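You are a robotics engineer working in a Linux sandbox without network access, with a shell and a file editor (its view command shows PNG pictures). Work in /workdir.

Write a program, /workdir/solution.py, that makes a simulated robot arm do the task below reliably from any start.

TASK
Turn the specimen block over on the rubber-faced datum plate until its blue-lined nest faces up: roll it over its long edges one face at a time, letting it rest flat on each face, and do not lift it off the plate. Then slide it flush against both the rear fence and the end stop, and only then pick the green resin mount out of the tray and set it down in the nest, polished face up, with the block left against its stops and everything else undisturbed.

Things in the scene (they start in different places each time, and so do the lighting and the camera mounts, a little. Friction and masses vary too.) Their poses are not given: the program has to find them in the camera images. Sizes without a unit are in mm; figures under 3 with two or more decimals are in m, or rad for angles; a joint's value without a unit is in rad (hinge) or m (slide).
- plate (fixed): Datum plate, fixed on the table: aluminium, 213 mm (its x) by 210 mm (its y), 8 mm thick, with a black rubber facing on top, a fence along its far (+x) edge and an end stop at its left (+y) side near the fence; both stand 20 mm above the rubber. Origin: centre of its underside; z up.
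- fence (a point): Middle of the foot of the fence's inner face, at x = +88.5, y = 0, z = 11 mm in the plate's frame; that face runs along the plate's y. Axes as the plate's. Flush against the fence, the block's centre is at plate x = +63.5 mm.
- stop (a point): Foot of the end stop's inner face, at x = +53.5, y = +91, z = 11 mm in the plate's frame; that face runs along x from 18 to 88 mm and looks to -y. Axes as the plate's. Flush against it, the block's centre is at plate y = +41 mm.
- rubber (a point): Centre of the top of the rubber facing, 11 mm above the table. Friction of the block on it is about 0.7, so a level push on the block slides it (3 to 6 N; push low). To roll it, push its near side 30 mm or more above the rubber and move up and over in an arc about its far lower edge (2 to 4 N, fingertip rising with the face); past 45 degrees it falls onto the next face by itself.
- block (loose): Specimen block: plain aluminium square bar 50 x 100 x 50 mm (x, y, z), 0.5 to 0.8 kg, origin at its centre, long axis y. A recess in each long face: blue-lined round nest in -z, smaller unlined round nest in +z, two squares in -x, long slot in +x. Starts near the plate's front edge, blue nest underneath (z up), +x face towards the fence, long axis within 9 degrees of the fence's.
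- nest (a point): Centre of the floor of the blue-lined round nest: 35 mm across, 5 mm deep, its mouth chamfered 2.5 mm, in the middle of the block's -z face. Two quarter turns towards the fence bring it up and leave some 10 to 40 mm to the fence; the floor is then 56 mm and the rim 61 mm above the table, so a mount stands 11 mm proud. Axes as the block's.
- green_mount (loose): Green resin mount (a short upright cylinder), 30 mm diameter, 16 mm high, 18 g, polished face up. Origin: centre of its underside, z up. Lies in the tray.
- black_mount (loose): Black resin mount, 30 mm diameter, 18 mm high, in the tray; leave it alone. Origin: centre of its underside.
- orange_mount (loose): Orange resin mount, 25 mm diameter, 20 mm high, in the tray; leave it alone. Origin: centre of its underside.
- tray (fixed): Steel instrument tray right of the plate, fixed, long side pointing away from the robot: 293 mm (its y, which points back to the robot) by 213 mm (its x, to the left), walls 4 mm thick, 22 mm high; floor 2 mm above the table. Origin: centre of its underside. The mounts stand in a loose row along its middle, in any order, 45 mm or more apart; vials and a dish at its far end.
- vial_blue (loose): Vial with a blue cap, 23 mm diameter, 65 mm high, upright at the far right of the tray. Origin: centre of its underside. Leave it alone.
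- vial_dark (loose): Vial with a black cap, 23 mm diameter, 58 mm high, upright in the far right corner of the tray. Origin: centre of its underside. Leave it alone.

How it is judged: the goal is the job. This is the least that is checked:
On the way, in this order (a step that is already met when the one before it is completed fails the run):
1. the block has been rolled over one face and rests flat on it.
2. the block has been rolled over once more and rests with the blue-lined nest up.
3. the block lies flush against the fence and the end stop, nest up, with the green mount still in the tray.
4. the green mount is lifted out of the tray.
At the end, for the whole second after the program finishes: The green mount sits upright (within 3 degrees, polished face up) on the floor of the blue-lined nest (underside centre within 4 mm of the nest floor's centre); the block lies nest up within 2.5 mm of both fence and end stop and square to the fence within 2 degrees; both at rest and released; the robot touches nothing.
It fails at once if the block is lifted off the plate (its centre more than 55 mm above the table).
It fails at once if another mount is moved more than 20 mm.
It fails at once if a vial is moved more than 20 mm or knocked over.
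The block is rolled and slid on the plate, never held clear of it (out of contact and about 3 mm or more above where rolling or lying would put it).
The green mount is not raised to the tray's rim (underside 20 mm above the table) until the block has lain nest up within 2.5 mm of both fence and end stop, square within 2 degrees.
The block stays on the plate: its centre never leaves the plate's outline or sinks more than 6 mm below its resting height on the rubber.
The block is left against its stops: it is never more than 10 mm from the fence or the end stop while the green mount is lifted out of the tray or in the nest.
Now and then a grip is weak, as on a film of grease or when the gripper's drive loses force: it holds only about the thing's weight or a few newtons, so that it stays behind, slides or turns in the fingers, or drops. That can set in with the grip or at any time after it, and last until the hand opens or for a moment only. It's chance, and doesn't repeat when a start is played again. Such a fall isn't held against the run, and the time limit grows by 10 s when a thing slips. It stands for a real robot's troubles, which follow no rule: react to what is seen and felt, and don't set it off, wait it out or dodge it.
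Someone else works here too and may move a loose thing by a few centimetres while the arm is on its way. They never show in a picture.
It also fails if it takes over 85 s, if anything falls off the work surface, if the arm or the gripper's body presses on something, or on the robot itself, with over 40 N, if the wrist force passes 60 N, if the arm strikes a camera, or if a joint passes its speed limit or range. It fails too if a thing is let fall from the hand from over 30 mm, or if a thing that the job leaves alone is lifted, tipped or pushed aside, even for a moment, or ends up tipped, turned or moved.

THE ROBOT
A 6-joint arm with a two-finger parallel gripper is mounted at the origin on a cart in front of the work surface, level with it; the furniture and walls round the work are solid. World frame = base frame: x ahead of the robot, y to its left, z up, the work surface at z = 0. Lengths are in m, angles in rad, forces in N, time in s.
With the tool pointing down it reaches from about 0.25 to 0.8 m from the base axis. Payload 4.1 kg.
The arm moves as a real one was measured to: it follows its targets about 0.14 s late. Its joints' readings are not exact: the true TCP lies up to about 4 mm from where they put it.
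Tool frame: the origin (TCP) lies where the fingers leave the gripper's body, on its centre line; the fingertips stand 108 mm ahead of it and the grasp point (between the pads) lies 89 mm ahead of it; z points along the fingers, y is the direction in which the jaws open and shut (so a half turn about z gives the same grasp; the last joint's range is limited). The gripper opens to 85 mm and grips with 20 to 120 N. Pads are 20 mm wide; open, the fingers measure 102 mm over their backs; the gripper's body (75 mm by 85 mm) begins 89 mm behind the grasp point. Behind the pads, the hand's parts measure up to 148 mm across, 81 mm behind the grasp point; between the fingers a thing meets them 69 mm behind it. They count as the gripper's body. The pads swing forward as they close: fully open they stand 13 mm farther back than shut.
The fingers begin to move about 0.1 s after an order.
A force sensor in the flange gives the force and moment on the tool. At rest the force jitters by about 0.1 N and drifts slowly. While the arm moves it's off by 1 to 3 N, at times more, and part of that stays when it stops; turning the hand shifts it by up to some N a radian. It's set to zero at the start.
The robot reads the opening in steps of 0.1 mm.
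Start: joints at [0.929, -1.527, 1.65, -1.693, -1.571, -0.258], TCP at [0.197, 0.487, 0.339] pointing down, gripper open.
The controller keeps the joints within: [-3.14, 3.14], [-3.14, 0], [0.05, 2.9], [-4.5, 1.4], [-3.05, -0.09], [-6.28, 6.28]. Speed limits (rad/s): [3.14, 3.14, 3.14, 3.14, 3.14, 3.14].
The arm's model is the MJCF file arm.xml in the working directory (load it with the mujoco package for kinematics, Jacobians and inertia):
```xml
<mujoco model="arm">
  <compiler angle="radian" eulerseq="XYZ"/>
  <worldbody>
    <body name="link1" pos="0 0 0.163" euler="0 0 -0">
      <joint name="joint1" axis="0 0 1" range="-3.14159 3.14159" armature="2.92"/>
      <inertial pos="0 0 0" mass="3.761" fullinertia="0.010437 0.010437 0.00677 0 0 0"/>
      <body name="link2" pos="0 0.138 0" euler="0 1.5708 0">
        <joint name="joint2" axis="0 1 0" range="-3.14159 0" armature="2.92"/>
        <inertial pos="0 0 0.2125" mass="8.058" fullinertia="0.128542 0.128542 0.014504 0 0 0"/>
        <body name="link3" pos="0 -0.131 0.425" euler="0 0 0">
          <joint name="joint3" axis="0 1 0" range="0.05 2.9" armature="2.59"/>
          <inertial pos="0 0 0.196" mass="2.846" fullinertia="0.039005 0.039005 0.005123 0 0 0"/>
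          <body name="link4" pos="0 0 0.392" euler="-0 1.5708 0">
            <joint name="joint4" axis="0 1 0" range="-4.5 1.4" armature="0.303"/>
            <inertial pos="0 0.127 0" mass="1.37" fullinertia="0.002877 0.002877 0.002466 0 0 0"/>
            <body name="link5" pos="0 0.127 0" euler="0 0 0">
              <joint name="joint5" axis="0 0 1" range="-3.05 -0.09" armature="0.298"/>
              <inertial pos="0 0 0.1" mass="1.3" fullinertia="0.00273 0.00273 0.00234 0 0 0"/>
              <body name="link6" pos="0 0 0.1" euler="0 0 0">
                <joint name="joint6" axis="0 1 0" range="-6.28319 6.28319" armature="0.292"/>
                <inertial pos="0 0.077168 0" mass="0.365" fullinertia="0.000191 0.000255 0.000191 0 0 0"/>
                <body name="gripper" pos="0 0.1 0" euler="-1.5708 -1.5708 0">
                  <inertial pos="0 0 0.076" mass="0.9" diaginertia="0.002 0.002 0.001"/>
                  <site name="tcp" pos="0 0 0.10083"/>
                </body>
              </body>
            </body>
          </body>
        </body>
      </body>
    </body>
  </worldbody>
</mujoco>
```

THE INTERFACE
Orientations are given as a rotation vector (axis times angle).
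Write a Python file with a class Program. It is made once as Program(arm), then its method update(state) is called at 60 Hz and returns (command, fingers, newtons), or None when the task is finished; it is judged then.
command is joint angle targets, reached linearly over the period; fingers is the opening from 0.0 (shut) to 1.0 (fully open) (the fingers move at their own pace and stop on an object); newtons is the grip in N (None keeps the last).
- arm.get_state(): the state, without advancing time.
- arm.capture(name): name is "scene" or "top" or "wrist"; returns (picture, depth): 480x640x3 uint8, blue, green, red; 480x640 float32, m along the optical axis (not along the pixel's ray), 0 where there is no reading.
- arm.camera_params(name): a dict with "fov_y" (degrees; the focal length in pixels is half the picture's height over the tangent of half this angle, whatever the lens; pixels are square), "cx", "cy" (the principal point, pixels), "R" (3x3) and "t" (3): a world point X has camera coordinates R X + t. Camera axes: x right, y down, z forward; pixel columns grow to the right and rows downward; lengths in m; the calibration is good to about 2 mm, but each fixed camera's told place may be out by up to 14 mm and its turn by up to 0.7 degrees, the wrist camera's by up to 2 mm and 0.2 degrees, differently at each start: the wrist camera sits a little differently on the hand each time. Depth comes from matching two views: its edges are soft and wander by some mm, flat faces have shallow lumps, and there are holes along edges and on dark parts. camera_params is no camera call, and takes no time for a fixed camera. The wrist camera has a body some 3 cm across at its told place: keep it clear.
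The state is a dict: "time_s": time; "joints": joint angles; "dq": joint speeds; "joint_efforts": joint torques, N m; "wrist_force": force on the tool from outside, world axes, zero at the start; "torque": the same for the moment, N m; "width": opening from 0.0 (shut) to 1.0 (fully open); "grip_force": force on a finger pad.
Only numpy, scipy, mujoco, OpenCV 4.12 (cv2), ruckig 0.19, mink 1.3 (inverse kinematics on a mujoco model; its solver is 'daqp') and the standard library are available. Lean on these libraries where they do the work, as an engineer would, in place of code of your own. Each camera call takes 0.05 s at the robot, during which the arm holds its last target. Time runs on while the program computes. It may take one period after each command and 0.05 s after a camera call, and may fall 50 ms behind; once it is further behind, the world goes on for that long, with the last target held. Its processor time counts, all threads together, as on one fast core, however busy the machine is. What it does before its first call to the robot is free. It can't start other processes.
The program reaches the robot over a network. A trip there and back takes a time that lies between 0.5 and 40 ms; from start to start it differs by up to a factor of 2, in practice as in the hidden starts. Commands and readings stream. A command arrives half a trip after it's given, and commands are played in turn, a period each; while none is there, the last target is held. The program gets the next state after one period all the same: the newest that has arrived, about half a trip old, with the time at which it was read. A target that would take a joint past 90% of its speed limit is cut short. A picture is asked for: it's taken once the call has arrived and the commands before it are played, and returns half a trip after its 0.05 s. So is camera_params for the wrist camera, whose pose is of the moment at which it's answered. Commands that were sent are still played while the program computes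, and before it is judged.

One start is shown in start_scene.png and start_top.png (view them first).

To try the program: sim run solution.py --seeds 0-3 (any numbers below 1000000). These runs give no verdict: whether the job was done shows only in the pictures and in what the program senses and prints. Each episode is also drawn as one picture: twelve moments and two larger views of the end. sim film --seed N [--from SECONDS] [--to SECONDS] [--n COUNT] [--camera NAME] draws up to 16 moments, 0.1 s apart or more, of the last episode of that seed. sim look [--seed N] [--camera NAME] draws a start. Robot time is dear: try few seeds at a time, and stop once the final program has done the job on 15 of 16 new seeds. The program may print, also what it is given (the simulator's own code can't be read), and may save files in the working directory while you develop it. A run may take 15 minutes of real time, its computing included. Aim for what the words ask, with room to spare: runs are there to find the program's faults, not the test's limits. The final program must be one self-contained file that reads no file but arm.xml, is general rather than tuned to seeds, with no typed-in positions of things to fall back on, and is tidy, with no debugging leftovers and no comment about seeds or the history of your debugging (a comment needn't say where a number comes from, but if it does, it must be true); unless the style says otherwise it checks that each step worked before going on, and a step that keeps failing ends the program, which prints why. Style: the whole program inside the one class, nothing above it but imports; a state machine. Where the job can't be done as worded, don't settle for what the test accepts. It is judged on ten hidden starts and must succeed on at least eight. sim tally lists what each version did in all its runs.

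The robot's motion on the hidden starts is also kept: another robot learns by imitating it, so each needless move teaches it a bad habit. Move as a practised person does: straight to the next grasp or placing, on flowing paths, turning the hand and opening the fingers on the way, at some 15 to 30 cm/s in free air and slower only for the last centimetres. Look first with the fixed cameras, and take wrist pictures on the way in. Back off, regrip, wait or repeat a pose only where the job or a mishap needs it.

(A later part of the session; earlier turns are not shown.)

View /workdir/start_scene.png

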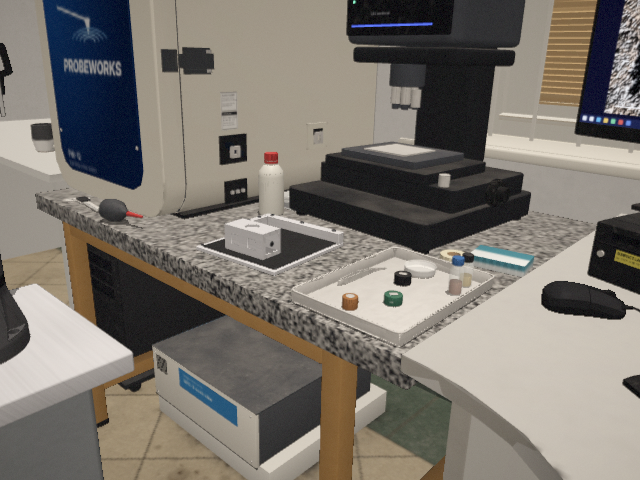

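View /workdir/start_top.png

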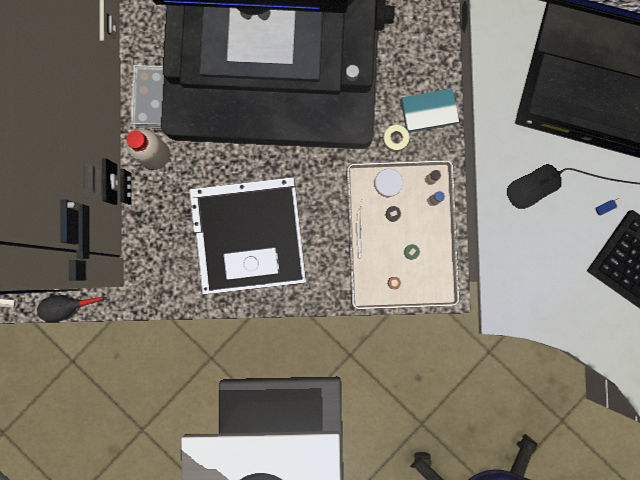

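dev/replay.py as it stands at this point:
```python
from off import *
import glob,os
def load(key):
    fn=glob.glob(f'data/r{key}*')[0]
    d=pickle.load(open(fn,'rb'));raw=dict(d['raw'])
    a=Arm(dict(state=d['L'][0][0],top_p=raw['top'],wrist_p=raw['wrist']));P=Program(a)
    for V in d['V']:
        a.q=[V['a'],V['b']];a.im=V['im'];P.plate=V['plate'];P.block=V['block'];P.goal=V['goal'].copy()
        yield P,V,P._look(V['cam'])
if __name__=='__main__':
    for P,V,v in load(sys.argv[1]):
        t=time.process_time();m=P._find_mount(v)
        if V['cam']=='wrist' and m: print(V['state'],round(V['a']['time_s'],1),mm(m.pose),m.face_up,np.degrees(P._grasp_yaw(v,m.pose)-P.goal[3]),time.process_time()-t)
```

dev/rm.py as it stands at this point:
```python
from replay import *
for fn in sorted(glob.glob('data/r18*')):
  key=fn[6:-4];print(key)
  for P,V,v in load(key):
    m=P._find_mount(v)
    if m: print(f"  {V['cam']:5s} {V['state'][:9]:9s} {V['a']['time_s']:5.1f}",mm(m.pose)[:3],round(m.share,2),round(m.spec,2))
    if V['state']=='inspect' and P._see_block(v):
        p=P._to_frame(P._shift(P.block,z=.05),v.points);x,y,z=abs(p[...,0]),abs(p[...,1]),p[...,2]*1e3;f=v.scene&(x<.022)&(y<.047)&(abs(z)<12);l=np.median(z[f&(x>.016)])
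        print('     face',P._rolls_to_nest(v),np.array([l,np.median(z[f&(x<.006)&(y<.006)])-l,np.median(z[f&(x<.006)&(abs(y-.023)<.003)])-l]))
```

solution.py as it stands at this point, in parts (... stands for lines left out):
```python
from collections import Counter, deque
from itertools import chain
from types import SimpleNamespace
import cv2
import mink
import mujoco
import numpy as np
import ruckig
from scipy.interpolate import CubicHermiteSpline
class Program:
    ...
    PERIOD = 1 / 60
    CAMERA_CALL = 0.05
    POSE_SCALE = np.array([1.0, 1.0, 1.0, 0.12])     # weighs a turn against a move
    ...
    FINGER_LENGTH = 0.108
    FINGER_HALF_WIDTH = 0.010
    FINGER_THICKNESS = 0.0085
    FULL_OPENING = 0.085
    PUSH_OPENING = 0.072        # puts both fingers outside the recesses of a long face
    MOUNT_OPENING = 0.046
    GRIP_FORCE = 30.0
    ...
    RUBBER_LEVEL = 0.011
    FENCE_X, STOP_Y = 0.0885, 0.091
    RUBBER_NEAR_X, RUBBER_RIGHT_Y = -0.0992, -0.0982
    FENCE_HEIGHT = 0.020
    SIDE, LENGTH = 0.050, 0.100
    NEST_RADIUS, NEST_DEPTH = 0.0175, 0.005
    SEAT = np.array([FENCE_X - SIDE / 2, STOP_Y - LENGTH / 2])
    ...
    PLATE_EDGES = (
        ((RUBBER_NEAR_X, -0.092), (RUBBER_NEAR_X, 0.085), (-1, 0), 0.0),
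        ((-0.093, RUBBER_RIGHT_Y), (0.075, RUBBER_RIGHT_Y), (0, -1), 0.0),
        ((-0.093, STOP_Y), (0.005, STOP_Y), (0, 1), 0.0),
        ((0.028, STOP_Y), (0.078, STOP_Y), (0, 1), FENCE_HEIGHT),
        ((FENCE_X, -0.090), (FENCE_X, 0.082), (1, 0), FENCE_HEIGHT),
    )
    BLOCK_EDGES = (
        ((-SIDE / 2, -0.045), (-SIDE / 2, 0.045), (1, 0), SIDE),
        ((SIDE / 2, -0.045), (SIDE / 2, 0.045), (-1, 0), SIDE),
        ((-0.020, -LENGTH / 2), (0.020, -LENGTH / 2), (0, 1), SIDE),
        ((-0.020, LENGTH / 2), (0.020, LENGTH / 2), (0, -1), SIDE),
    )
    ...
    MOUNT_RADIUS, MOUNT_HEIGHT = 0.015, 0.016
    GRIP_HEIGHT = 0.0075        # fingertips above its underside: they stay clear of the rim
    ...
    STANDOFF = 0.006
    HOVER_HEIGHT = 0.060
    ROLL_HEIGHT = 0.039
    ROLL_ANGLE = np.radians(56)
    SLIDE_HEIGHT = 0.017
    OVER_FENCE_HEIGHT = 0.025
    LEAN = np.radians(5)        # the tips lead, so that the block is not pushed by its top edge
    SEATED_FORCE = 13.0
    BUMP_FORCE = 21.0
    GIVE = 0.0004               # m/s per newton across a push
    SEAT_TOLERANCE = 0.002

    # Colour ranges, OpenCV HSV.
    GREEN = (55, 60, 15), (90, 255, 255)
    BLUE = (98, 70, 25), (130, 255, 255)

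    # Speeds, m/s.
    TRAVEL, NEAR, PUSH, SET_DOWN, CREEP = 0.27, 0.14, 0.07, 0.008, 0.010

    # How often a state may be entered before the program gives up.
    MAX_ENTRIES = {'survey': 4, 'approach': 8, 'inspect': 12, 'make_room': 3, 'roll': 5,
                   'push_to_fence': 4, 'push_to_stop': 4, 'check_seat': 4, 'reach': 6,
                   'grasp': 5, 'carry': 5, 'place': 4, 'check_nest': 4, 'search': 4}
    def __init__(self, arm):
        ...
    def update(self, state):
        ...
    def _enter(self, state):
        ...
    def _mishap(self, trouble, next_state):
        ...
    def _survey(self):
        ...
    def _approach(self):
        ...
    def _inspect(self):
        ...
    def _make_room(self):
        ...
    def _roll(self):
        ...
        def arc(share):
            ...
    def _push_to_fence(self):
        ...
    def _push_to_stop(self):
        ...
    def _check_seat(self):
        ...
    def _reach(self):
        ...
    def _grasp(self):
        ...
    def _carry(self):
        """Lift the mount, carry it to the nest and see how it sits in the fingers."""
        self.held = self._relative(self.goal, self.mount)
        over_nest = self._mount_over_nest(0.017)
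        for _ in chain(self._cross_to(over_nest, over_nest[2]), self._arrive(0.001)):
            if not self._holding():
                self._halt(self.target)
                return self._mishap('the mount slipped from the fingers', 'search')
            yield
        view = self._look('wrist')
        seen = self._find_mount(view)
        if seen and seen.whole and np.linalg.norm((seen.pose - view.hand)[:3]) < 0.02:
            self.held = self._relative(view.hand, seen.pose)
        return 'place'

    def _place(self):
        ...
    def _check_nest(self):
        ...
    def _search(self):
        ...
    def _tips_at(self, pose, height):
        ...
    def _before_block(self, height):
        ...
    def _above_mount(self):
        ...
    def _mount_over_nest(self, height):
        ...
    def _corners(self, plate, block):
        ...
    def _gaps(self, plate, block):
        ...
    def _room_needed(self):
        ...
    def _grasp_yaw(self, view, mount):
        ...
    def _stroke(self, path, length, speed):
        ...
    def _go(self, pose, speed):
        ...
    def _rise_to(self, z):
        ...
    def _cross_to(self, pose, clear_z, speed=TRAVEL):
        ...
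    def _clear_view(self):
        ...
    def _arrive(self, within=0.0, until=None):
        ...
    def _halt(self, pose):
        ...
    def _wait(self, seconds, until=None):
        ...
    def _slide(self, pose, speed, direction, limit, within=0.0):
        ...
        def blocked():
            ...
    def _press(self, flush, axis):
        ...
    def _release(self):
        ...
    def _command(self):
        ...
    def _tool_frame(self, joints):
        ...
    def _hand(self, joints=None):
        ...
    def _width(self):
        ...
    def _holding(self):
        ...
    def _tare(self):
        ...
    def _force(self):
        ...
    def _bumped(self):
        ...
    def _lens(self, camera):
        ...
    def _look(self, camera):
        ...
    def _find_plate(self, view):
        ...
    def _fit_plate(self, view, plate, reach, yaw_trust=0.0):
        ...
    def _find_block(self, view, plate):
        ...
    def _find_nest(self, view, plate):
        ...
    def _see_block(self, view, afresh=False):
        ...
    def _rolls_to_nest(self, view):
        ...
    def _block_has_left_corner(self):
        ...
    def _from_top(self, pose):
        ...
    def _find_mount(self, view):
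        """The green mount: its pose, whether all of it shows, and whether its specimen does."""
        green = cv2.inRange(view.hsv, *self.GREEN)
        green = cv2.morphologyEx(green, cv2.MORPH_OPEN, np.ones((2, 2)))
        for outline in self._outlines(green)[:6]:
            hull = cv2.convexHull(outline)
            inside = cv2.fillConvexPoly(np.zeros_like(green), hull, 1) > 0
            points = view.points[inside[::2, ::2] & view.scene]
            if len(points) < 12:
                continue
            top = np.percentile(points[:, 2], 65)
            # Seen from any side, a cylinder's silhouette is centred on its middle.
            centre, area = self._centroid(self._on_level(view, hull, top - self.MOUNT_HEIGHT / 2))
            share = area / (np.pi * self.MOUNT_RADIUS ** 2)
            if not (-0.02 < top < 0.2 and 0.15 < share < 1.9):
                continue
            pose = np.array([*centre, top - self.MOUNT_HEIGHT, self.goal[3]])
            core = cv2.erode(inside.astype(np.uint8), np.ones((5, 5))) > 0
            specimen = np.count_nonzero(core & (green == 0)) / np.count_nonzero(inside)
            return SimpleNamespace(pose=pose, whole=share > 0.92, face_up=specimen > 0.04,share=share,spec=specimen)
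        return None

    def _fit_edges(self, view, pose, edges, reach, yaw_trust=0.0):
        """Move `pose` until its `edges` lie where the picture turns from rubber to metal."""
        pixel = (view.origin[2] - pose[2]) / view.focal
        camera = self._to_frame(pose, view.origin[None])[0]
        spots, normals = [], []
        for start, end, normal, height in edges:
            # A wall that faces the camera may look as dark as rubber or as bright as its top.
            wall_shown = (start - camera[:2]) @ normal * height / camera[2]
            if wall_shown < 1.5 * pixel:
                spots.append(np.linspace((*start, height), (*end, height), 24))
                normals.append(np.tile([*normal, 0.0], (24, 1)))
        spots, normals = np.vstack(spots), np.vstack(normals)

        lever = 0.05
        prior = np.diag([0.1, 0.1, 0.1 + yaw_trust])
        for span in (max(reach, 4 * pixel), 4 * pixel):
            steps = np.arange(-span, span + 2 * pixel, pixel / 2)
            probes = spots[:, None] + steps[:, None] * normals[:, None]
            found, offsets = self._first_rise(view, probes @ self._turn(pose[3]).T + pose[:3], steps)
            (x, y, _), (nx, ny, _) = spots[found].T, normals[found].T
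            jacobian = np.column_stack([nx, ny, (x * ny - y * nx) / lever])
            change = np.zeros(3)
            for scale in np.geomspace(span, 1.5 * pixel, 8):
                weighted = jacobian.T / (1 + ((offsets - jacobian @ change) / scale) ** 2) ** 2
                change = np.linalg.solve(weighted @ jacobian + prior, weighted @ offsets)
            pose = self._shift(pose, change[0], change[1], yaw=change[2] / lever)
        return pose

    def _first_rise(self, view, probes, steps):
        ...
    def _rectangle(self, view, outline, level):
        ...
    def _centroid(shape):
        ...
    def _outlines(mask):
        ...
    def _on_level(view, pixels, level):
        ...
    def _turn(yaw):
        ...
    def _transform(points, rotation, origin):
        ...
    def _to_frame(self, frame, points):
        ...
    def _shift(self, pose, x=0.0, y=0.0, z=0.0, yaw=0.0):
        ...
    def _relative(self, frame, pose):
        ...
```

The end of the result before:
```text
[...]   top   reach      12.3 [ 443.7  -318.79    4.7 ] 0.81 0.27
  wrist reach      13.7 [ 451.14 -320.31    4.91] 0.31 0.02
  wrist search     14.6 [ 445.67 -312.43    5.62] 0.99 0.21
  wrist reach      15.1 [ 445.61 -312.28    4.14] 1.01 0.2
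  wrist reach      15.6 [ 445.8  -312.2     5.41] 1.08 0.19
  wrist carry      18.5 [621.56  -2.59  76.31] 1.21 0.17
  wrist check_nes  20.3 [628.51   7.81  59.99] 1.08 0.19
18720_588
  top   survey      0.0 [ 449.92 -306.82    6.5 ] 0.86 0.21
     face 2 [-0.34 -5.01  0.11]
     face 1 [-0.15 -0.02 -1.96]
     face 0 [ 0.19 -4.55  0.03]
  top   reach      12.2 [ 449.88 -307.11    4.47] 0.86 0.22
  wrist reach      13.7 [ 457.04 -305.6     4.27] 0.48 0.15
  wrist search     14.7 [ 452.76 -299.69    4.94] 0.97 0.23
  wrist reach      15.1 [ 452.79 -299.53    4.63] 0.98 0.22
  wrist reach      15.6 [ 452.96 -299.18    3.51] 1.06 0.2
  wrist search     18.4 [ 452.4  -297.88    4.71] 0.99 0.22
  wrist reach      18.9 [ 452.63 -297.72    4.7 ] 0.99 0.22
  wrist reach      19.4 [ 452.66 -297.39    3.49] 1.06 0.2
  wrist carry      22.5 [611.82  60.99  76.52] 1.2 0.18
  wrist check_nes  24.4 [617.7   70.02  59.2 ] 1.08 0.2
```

```bash
cd /workdir; cat > dev/gm.py <<'E'
from replay import *
rows=[]
for key in ('18552','18241','18562'):
  ims=[]
  for P,V,v in load(key):
    if V['cam']=='wrist' and V['state'] in('reach','carry','check_nest'):
        a=v.hsv[180:340,260:420];g=cv2.inRange(a,*P.GREEN);h=cv2.resize(v.hidden,None,fx=2,fy=2,interpolation=0)[180:340,260:420]
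        m=np.dstack([h*120,g,g*0]).astype('u1');ims.append(cv2.resize(np.vstack([V['im'][0][180:340,260:420],m]),None,fx=2,fy=2,interpolation=0))
        if key!='18562' and V['state']=='reach': last=v
  rows.append(np.hstack((ims+[ims[0]*0])[:5]))
  if key!='18562': print(last.hsv[225:295:3,340].tolist())
cv2.imwrite('pics/a.png',np.vstack(rows))
E
python dev/gm.py
```

View /workdir/pics/a.png

```text
[[19, 30, 235], [19, 30, 236], [19, 30, 236], [19, 30, 236], [19, 29, 237], [20, 29, 236], [20, 29, 236], [21, 41, 220], [38, 38, 100], [58, 49, 88], [65, 71, 118], [67, 76, 121], [65, 73, 123], [64, 70, 124], [66, 73, 119], [63, 57, 90], [58, 52, 79], [58, 52, 78], [60, 50, 76], [62, 54, 76], [36, 35, 102], [17, 40, 146], [18, 40, 146], [18, 40, 145]]
[[18, 23, 142], [19, 25, 142], [18, 24, 141], [21, 24, 141], [30, 21, 110], [63, 40, 57], [66, 56, 64], [70, 75, 78], [70, 79, 87], [70, 78, 85], [71, 85, 84], [71, 82, 84], [72, 81, 82], [70, 80, 83], [70, 80, 83], [70, 83, 80], [71, 77, 73], [69, 68, 71], [23, 25, 130], [19, 26, 140], [18, 27, 142], [18, 27, 142], [19, 25, 141], [18, 27, 141]]
```

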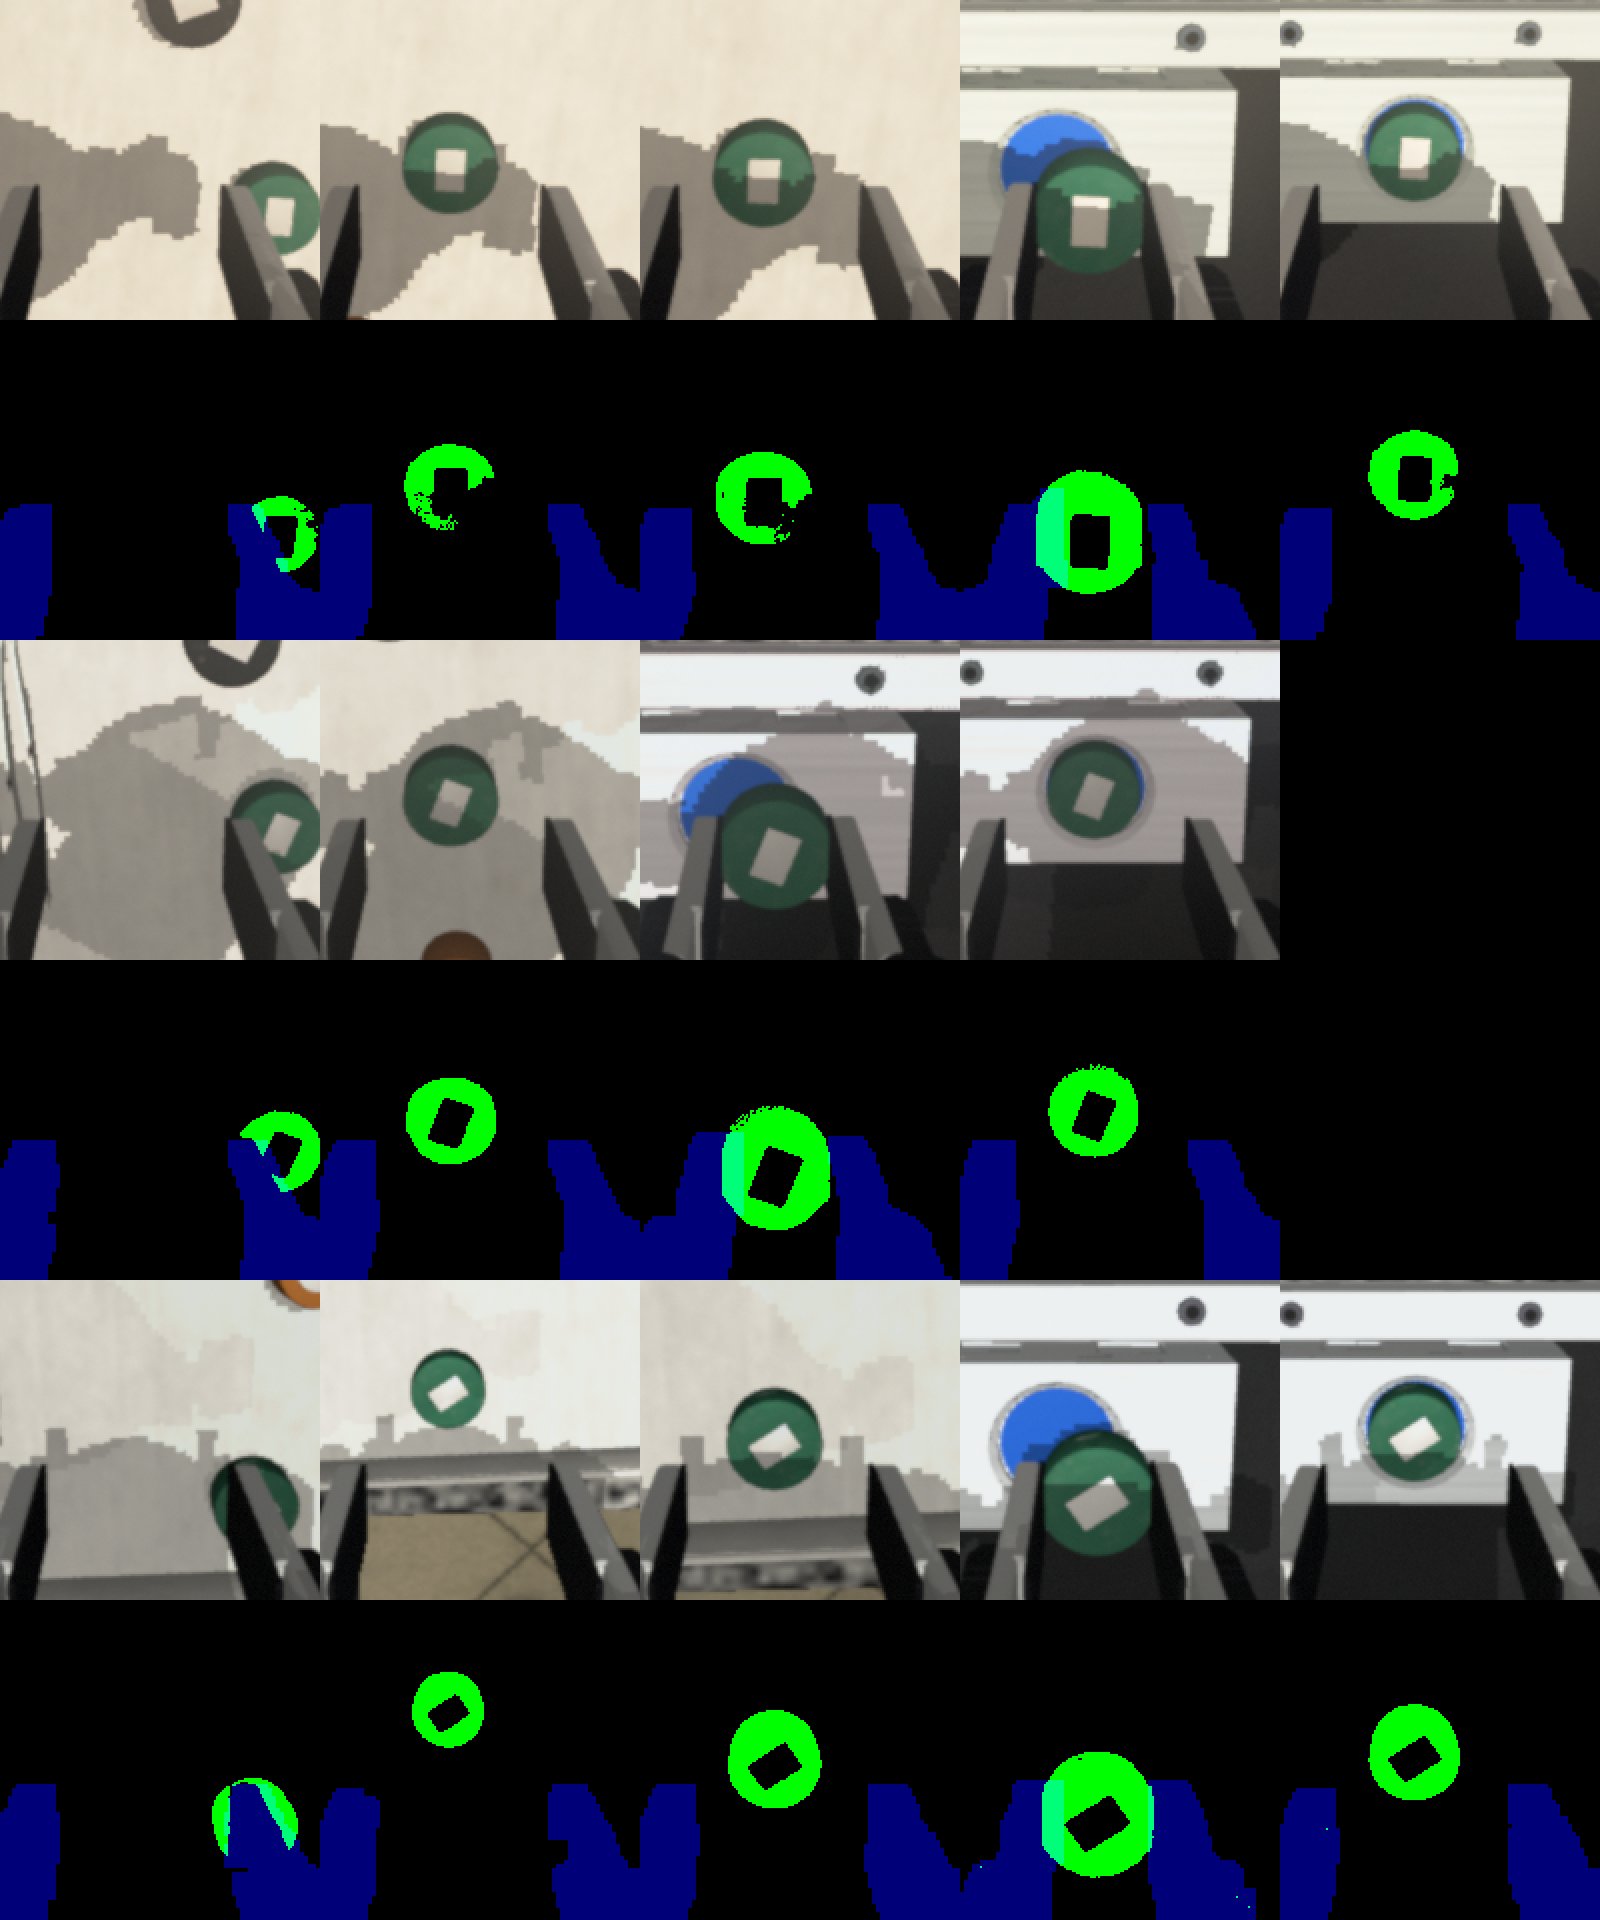

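```bash
cd /workdir; python - <<'E'
s=open('solution.py').read()
def rep(a,b):
    global s
    assert s.count(a)==1,(a,s.count(a)); s=s.replace(a,b)
def sect(a,b,new):
    global s
    i=s.index(a);j=s.index(b,i);s=s[:i]+new+s[j:]
rep("GREEN = (55, 60, 15), (90, 255, 255)","GREEN = (48, 34, 22), (90, 255, 215)")
rep("BLUE = (98, 70, 25)","BLUE = (98, 60, 45)")
rep("if seen and seen.whole and np","if seen and np")
sect("        green = cv2.inRange(view.hsv, *self.GREEN)","    def _fit_edges",'''        green = cv2.inRange(view.hsv, *self.GREEN)
        green = cv2.morphologyEx(green, cv2.MORPH_OPEN, np.ones((3, 3)))
        best = None
        for outline in self._outlines(green)[:5]:
            hull = cv2.convexHull(outline)
            inside = cv2.fillConvexPoly(np.zeros_like(green), hull, 255)
            coarse = inside[::2, ::2] > 0
            heights = view.points[coarse & view.scene][:, 2]
            if len(heights) < 12:
                continue
            top = np.percentile(heights, 65)
            # Seen from any side, a cylinder's silhouette is centred on its middle.
            centre, area = self._centroid(self._on_level(view, hull, top - self.MOUNT_HEIGHT / 2))
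            share = area / (np.pi * self.MOUNT_RADIUS ** 2)
            score = min(share, 1) * cv2.mean(view.hsv, inside & green)[1]
            if -0.02 < top < 0.2 and 0.15 < share < 1.9 and (best is None or score > best.score):
                core = cv2.erode(inside, np.ones((5, 5)))
                specimen = cv2.countNonZero(core & ~green) / cv2.countNonZero(inside)
                best = SimpleNamespace(
                    pose=np.array([*centre, top - self.MOUNT_HEIGHT, self.goal[3]]), score=score,
                    whole=share > 0.7 and not view.hidden[coarse].any(), face_up=specimen > 0.05,share=share,spec=specimen)
        return best

''')
open('solution.py','w').write(s)
E
cat > dev/rm.py <<'E'
from replay import *
for fn in sorted(glob.glob('data/r'+sys.argv[1]+'*')):
  key=fn[6:-4];print(key)
  for P,V,v in load(key):
    t=time.process_time();m=P._find_mount(v);t=time.process_time()-t
    if m: print(f"  {V['cam']:5s} {V['state'][:9]:9s} {V['a']['time_s']:5.1f}",mm(m.pose)[:3],round(m.share,2),round(m.spec,2),int(m.score),int(m.whole),round(t*1e3))
E
python dev/rm.py 18
```

```text
18063_344
  top   survey      0.0 [ 599.98 -300.54    6.75] 0.87 0.18 87 1 15
  top   reach      11.5 [ 600.23 -300.84    4.4 ] 0.87 0.18 88 1 7
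  wrist reach      12.6 [ 595.28 -302.11    4.76] 1.15 0.16 107 1 6
  wrist reach      13.1 [ 595.19 -301.83    4.78] 1.11 0.16 109 1 6
  wrist carry      15.9 [631.77 -16.3   75.53] 1.2 0.16 110 0 7
  wrist check_nes  17.7 [634.1   -3.2   59.03] 1.1 0.17 109 1 6
18241_398
  top   survey      0.0 [ 504.83 -290.24  -13.38] 0.91 0.19 92 1 7
  top   reach      11.9 [ 504.98 -290.13  -12.29] 0.92 0.18 92 1 6
  wrist reach      13.2 [ 519.96 -297.89    3.18] 0.95 0.22 65 0 6
  wrist reach      13.6 [ 518.11 -296.07    2.94] 1.08 0.18 69 1 6
  wrist carry      16.5 [640.72   7.35  73.86] 1.18 0.17 85 0 6
  wrist check_nes  18.4 [645.19  18.66  57.66] 1.07 0.18 75 1 7
18242_399
  top   survey      0.0 [ 454.56 -307.92    7.04] 0.9 0.21 90 1 6
  top   reach      12.2 [ 454.54 -307.83    7.59] 0.9 0.21 90 1 7
  wrist reach      13.5 [ 460.55 -299.83    3.2 ] 0.62 0.15 66 0 7
  wrist reach      14.0 [ 455.05 -296.72    3.64] 1.14 0.16 103 1 7
  wrist reach      14.2 [ 455.07 -296.68    3.74] 1.16 0.16 104 1 7
  wrist carry      17.1 [605.44  -8.95  74.89] 1.23 0.16 106 0 7
  wrist check_nes  18.9 [613.     2.85  58.18] 1.12 0.17 106 1 6
18245_394
  top   survey      0.0 [ 512.84 -308.23   -7.03] 0.9 0.19 88 1 6
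  top   survey      4.5 [ 512.8  -308.59   -7.85] 0.94 0.18 90 1 7
18264_396
  top   survey      0.0 [ 522.96 -290.74    5.78] 0.9 0.2 91 1 6
  wrist inspect     7.9 [ 514.92 -287.34   -0.01] 0.52 0.0 64 0 6
  wrist approach    8.3 [ 513.35 -286.95   -7.16] 0.18 0.0 21 0 6
  top   reach      13.4 [ 522.94 -290.6     7.19] 0.89 0.21 90 1 6
  wrist reach      14.6 [ 511.14 -298.29    2.97] 1.1 0.19 106 0 7
  wrist reach      15.0 [ 512.43 -294.87    1.86] 1.09 0.17 109 1 7
  wrist carry      17.9 [616.42 -10.85  74.99] 1.22 0.16 112 0 6
  wrist check_nes  19.7 [621.63   0.4   57.33] 1.11 0.17 110 1 7
18552_555
  top   survey      0.0 [ 512.84 -308.23   -7.03] 0.9 0.19 88 1 6
  top   reach      12.3 [ 512.88 -308.21   -7.  ] 0.9 0.19 89 1 7
  wrist reach      13.8 [ 523.31 -329.11    4.81] 0.75 0.23 45 0 5
  wrist reach      14.2 [ 521.92 -324.94    4.47] 1.07 0.19 62 1 6
  wrist reach      14.4 [ 521.96 -325.04    4.61] 1.1 0.18 67 1 7
  wrist carry      17.6 [617.68  59.74  75.27] 1.17 0.16 84 0 7
  wrist check_nes  19.4 [621.16  70.55  58.88] 1.1 0.18 73 1 5
18554_557
  top   survey      0.0 [ 582.62 -283.93   -4.25] 0.91 0.18 87 1 8
  top   reach      12.5 [ 582.79 -284.14   -6.04] 0.91 0.2 89 1 6
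  wrist reach      13.7 [ 587.52 -285.61    3.82] 1.14 0.16 108 0 6
  wrist reach      14.2 [ 587.02 -285.13    3.45] 1.12 0.17 110 1 5
  wrist carry      17.1 [636.88  33.06  74.38] 1.2 0.16 109 0 5
  wrist check_nes  18.9 [639.93  46.61  57.82] 1.11 0.17 108 1 5
18555_562
  top   survey      0.0 [ 462.86 -297.81   -0.98] 0.93 0.18 96 1 6
  top   reach      12.0 [ 462.87 -297.47    1.5 ] 0.92 0.18 96 1 4
  wrist reach      13.4 [ 461.31 -300.22    3.21] 0.82 0.22 91 0 4
  wrist reach      13.9 [ 458.77 -296.58    3.23] 1.11 0.17 112 1 3
  wrist carry      17.0 [625.87  43.61  74.23] 1.22 0.16 107 0 3
  wrist check_nes  18.8 [632.69  54.8   57.81] 1.11 0.17 106 1 3
18562_556
  top   survey      0.0 [ 445.71 -316.76    5.15] 0.86 0.2 60 1 6
  top   reach      12.3 [ 445.71 -316.83    4.64] 0.86 0.2 62 1 7
  wrist reach      13.7 [ 451.88 -319.2     4.96] 0.34 0.04 38 0 9
  wrist search     14.6 [ 446.51 -311.64    5.56] 1.03 0.18 110 1 6
  wrist reach      15.1 [ 446.48 -311.47    4.13] 1.03 0.18 111 1 5
  wrist reach      15.6 [ 446.37 -311.61    5.4 ] 1.1 0.17 116 1 7
  wrist carry      18.5 [622.11  -2.06  76.3 ] 1.2 0.16 118 0 5
  wrist check_nes  20.3 [628.96   8.43  59.97] 1.1 0.17 115 1 6
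18720_588
  top   survey      0.0 [ 451.82 -305.63    6.33] 0.94 0.19 91 1 5
  top   reach      12.2 [ 451.73 -305.47    4.14] 0.91 0.2 90 1 6
  wrist reach      13.7 [ 457.33 -304.84    4.11] 0.55 0.14 54 0 8
  wrist search     14.7 [ 453.55 -298.78    4.87] 1.03 0.19 104 1 5
  wrist reach      15.1 [ 453.6  -298.66    4.57] 1.04 0.18 104 1 5
  wrist reach      15.6 [ 453.56 -298.46    3.46] 1.09 0.18 108 1 5
  wrist search     18.4 [ 453.29 -296.99    4.7 ] 1.02 0.19 104 1 5
  wrist reach      18.9 [ 453.34 -296.89    4.69] 1.03 0.19 105 1 6
  wrist reach      19.4 [ 453.26 -296.74    3.46] 1.09 0.18 108 1 6
  wrist carry      22.5 [612.25  61.55  76.5 ] 1.19 0.16 108 0 3
  wrist check_nes  24.4 [618.05  70.68  59.19] 1.1 0.18 105 1 3
```

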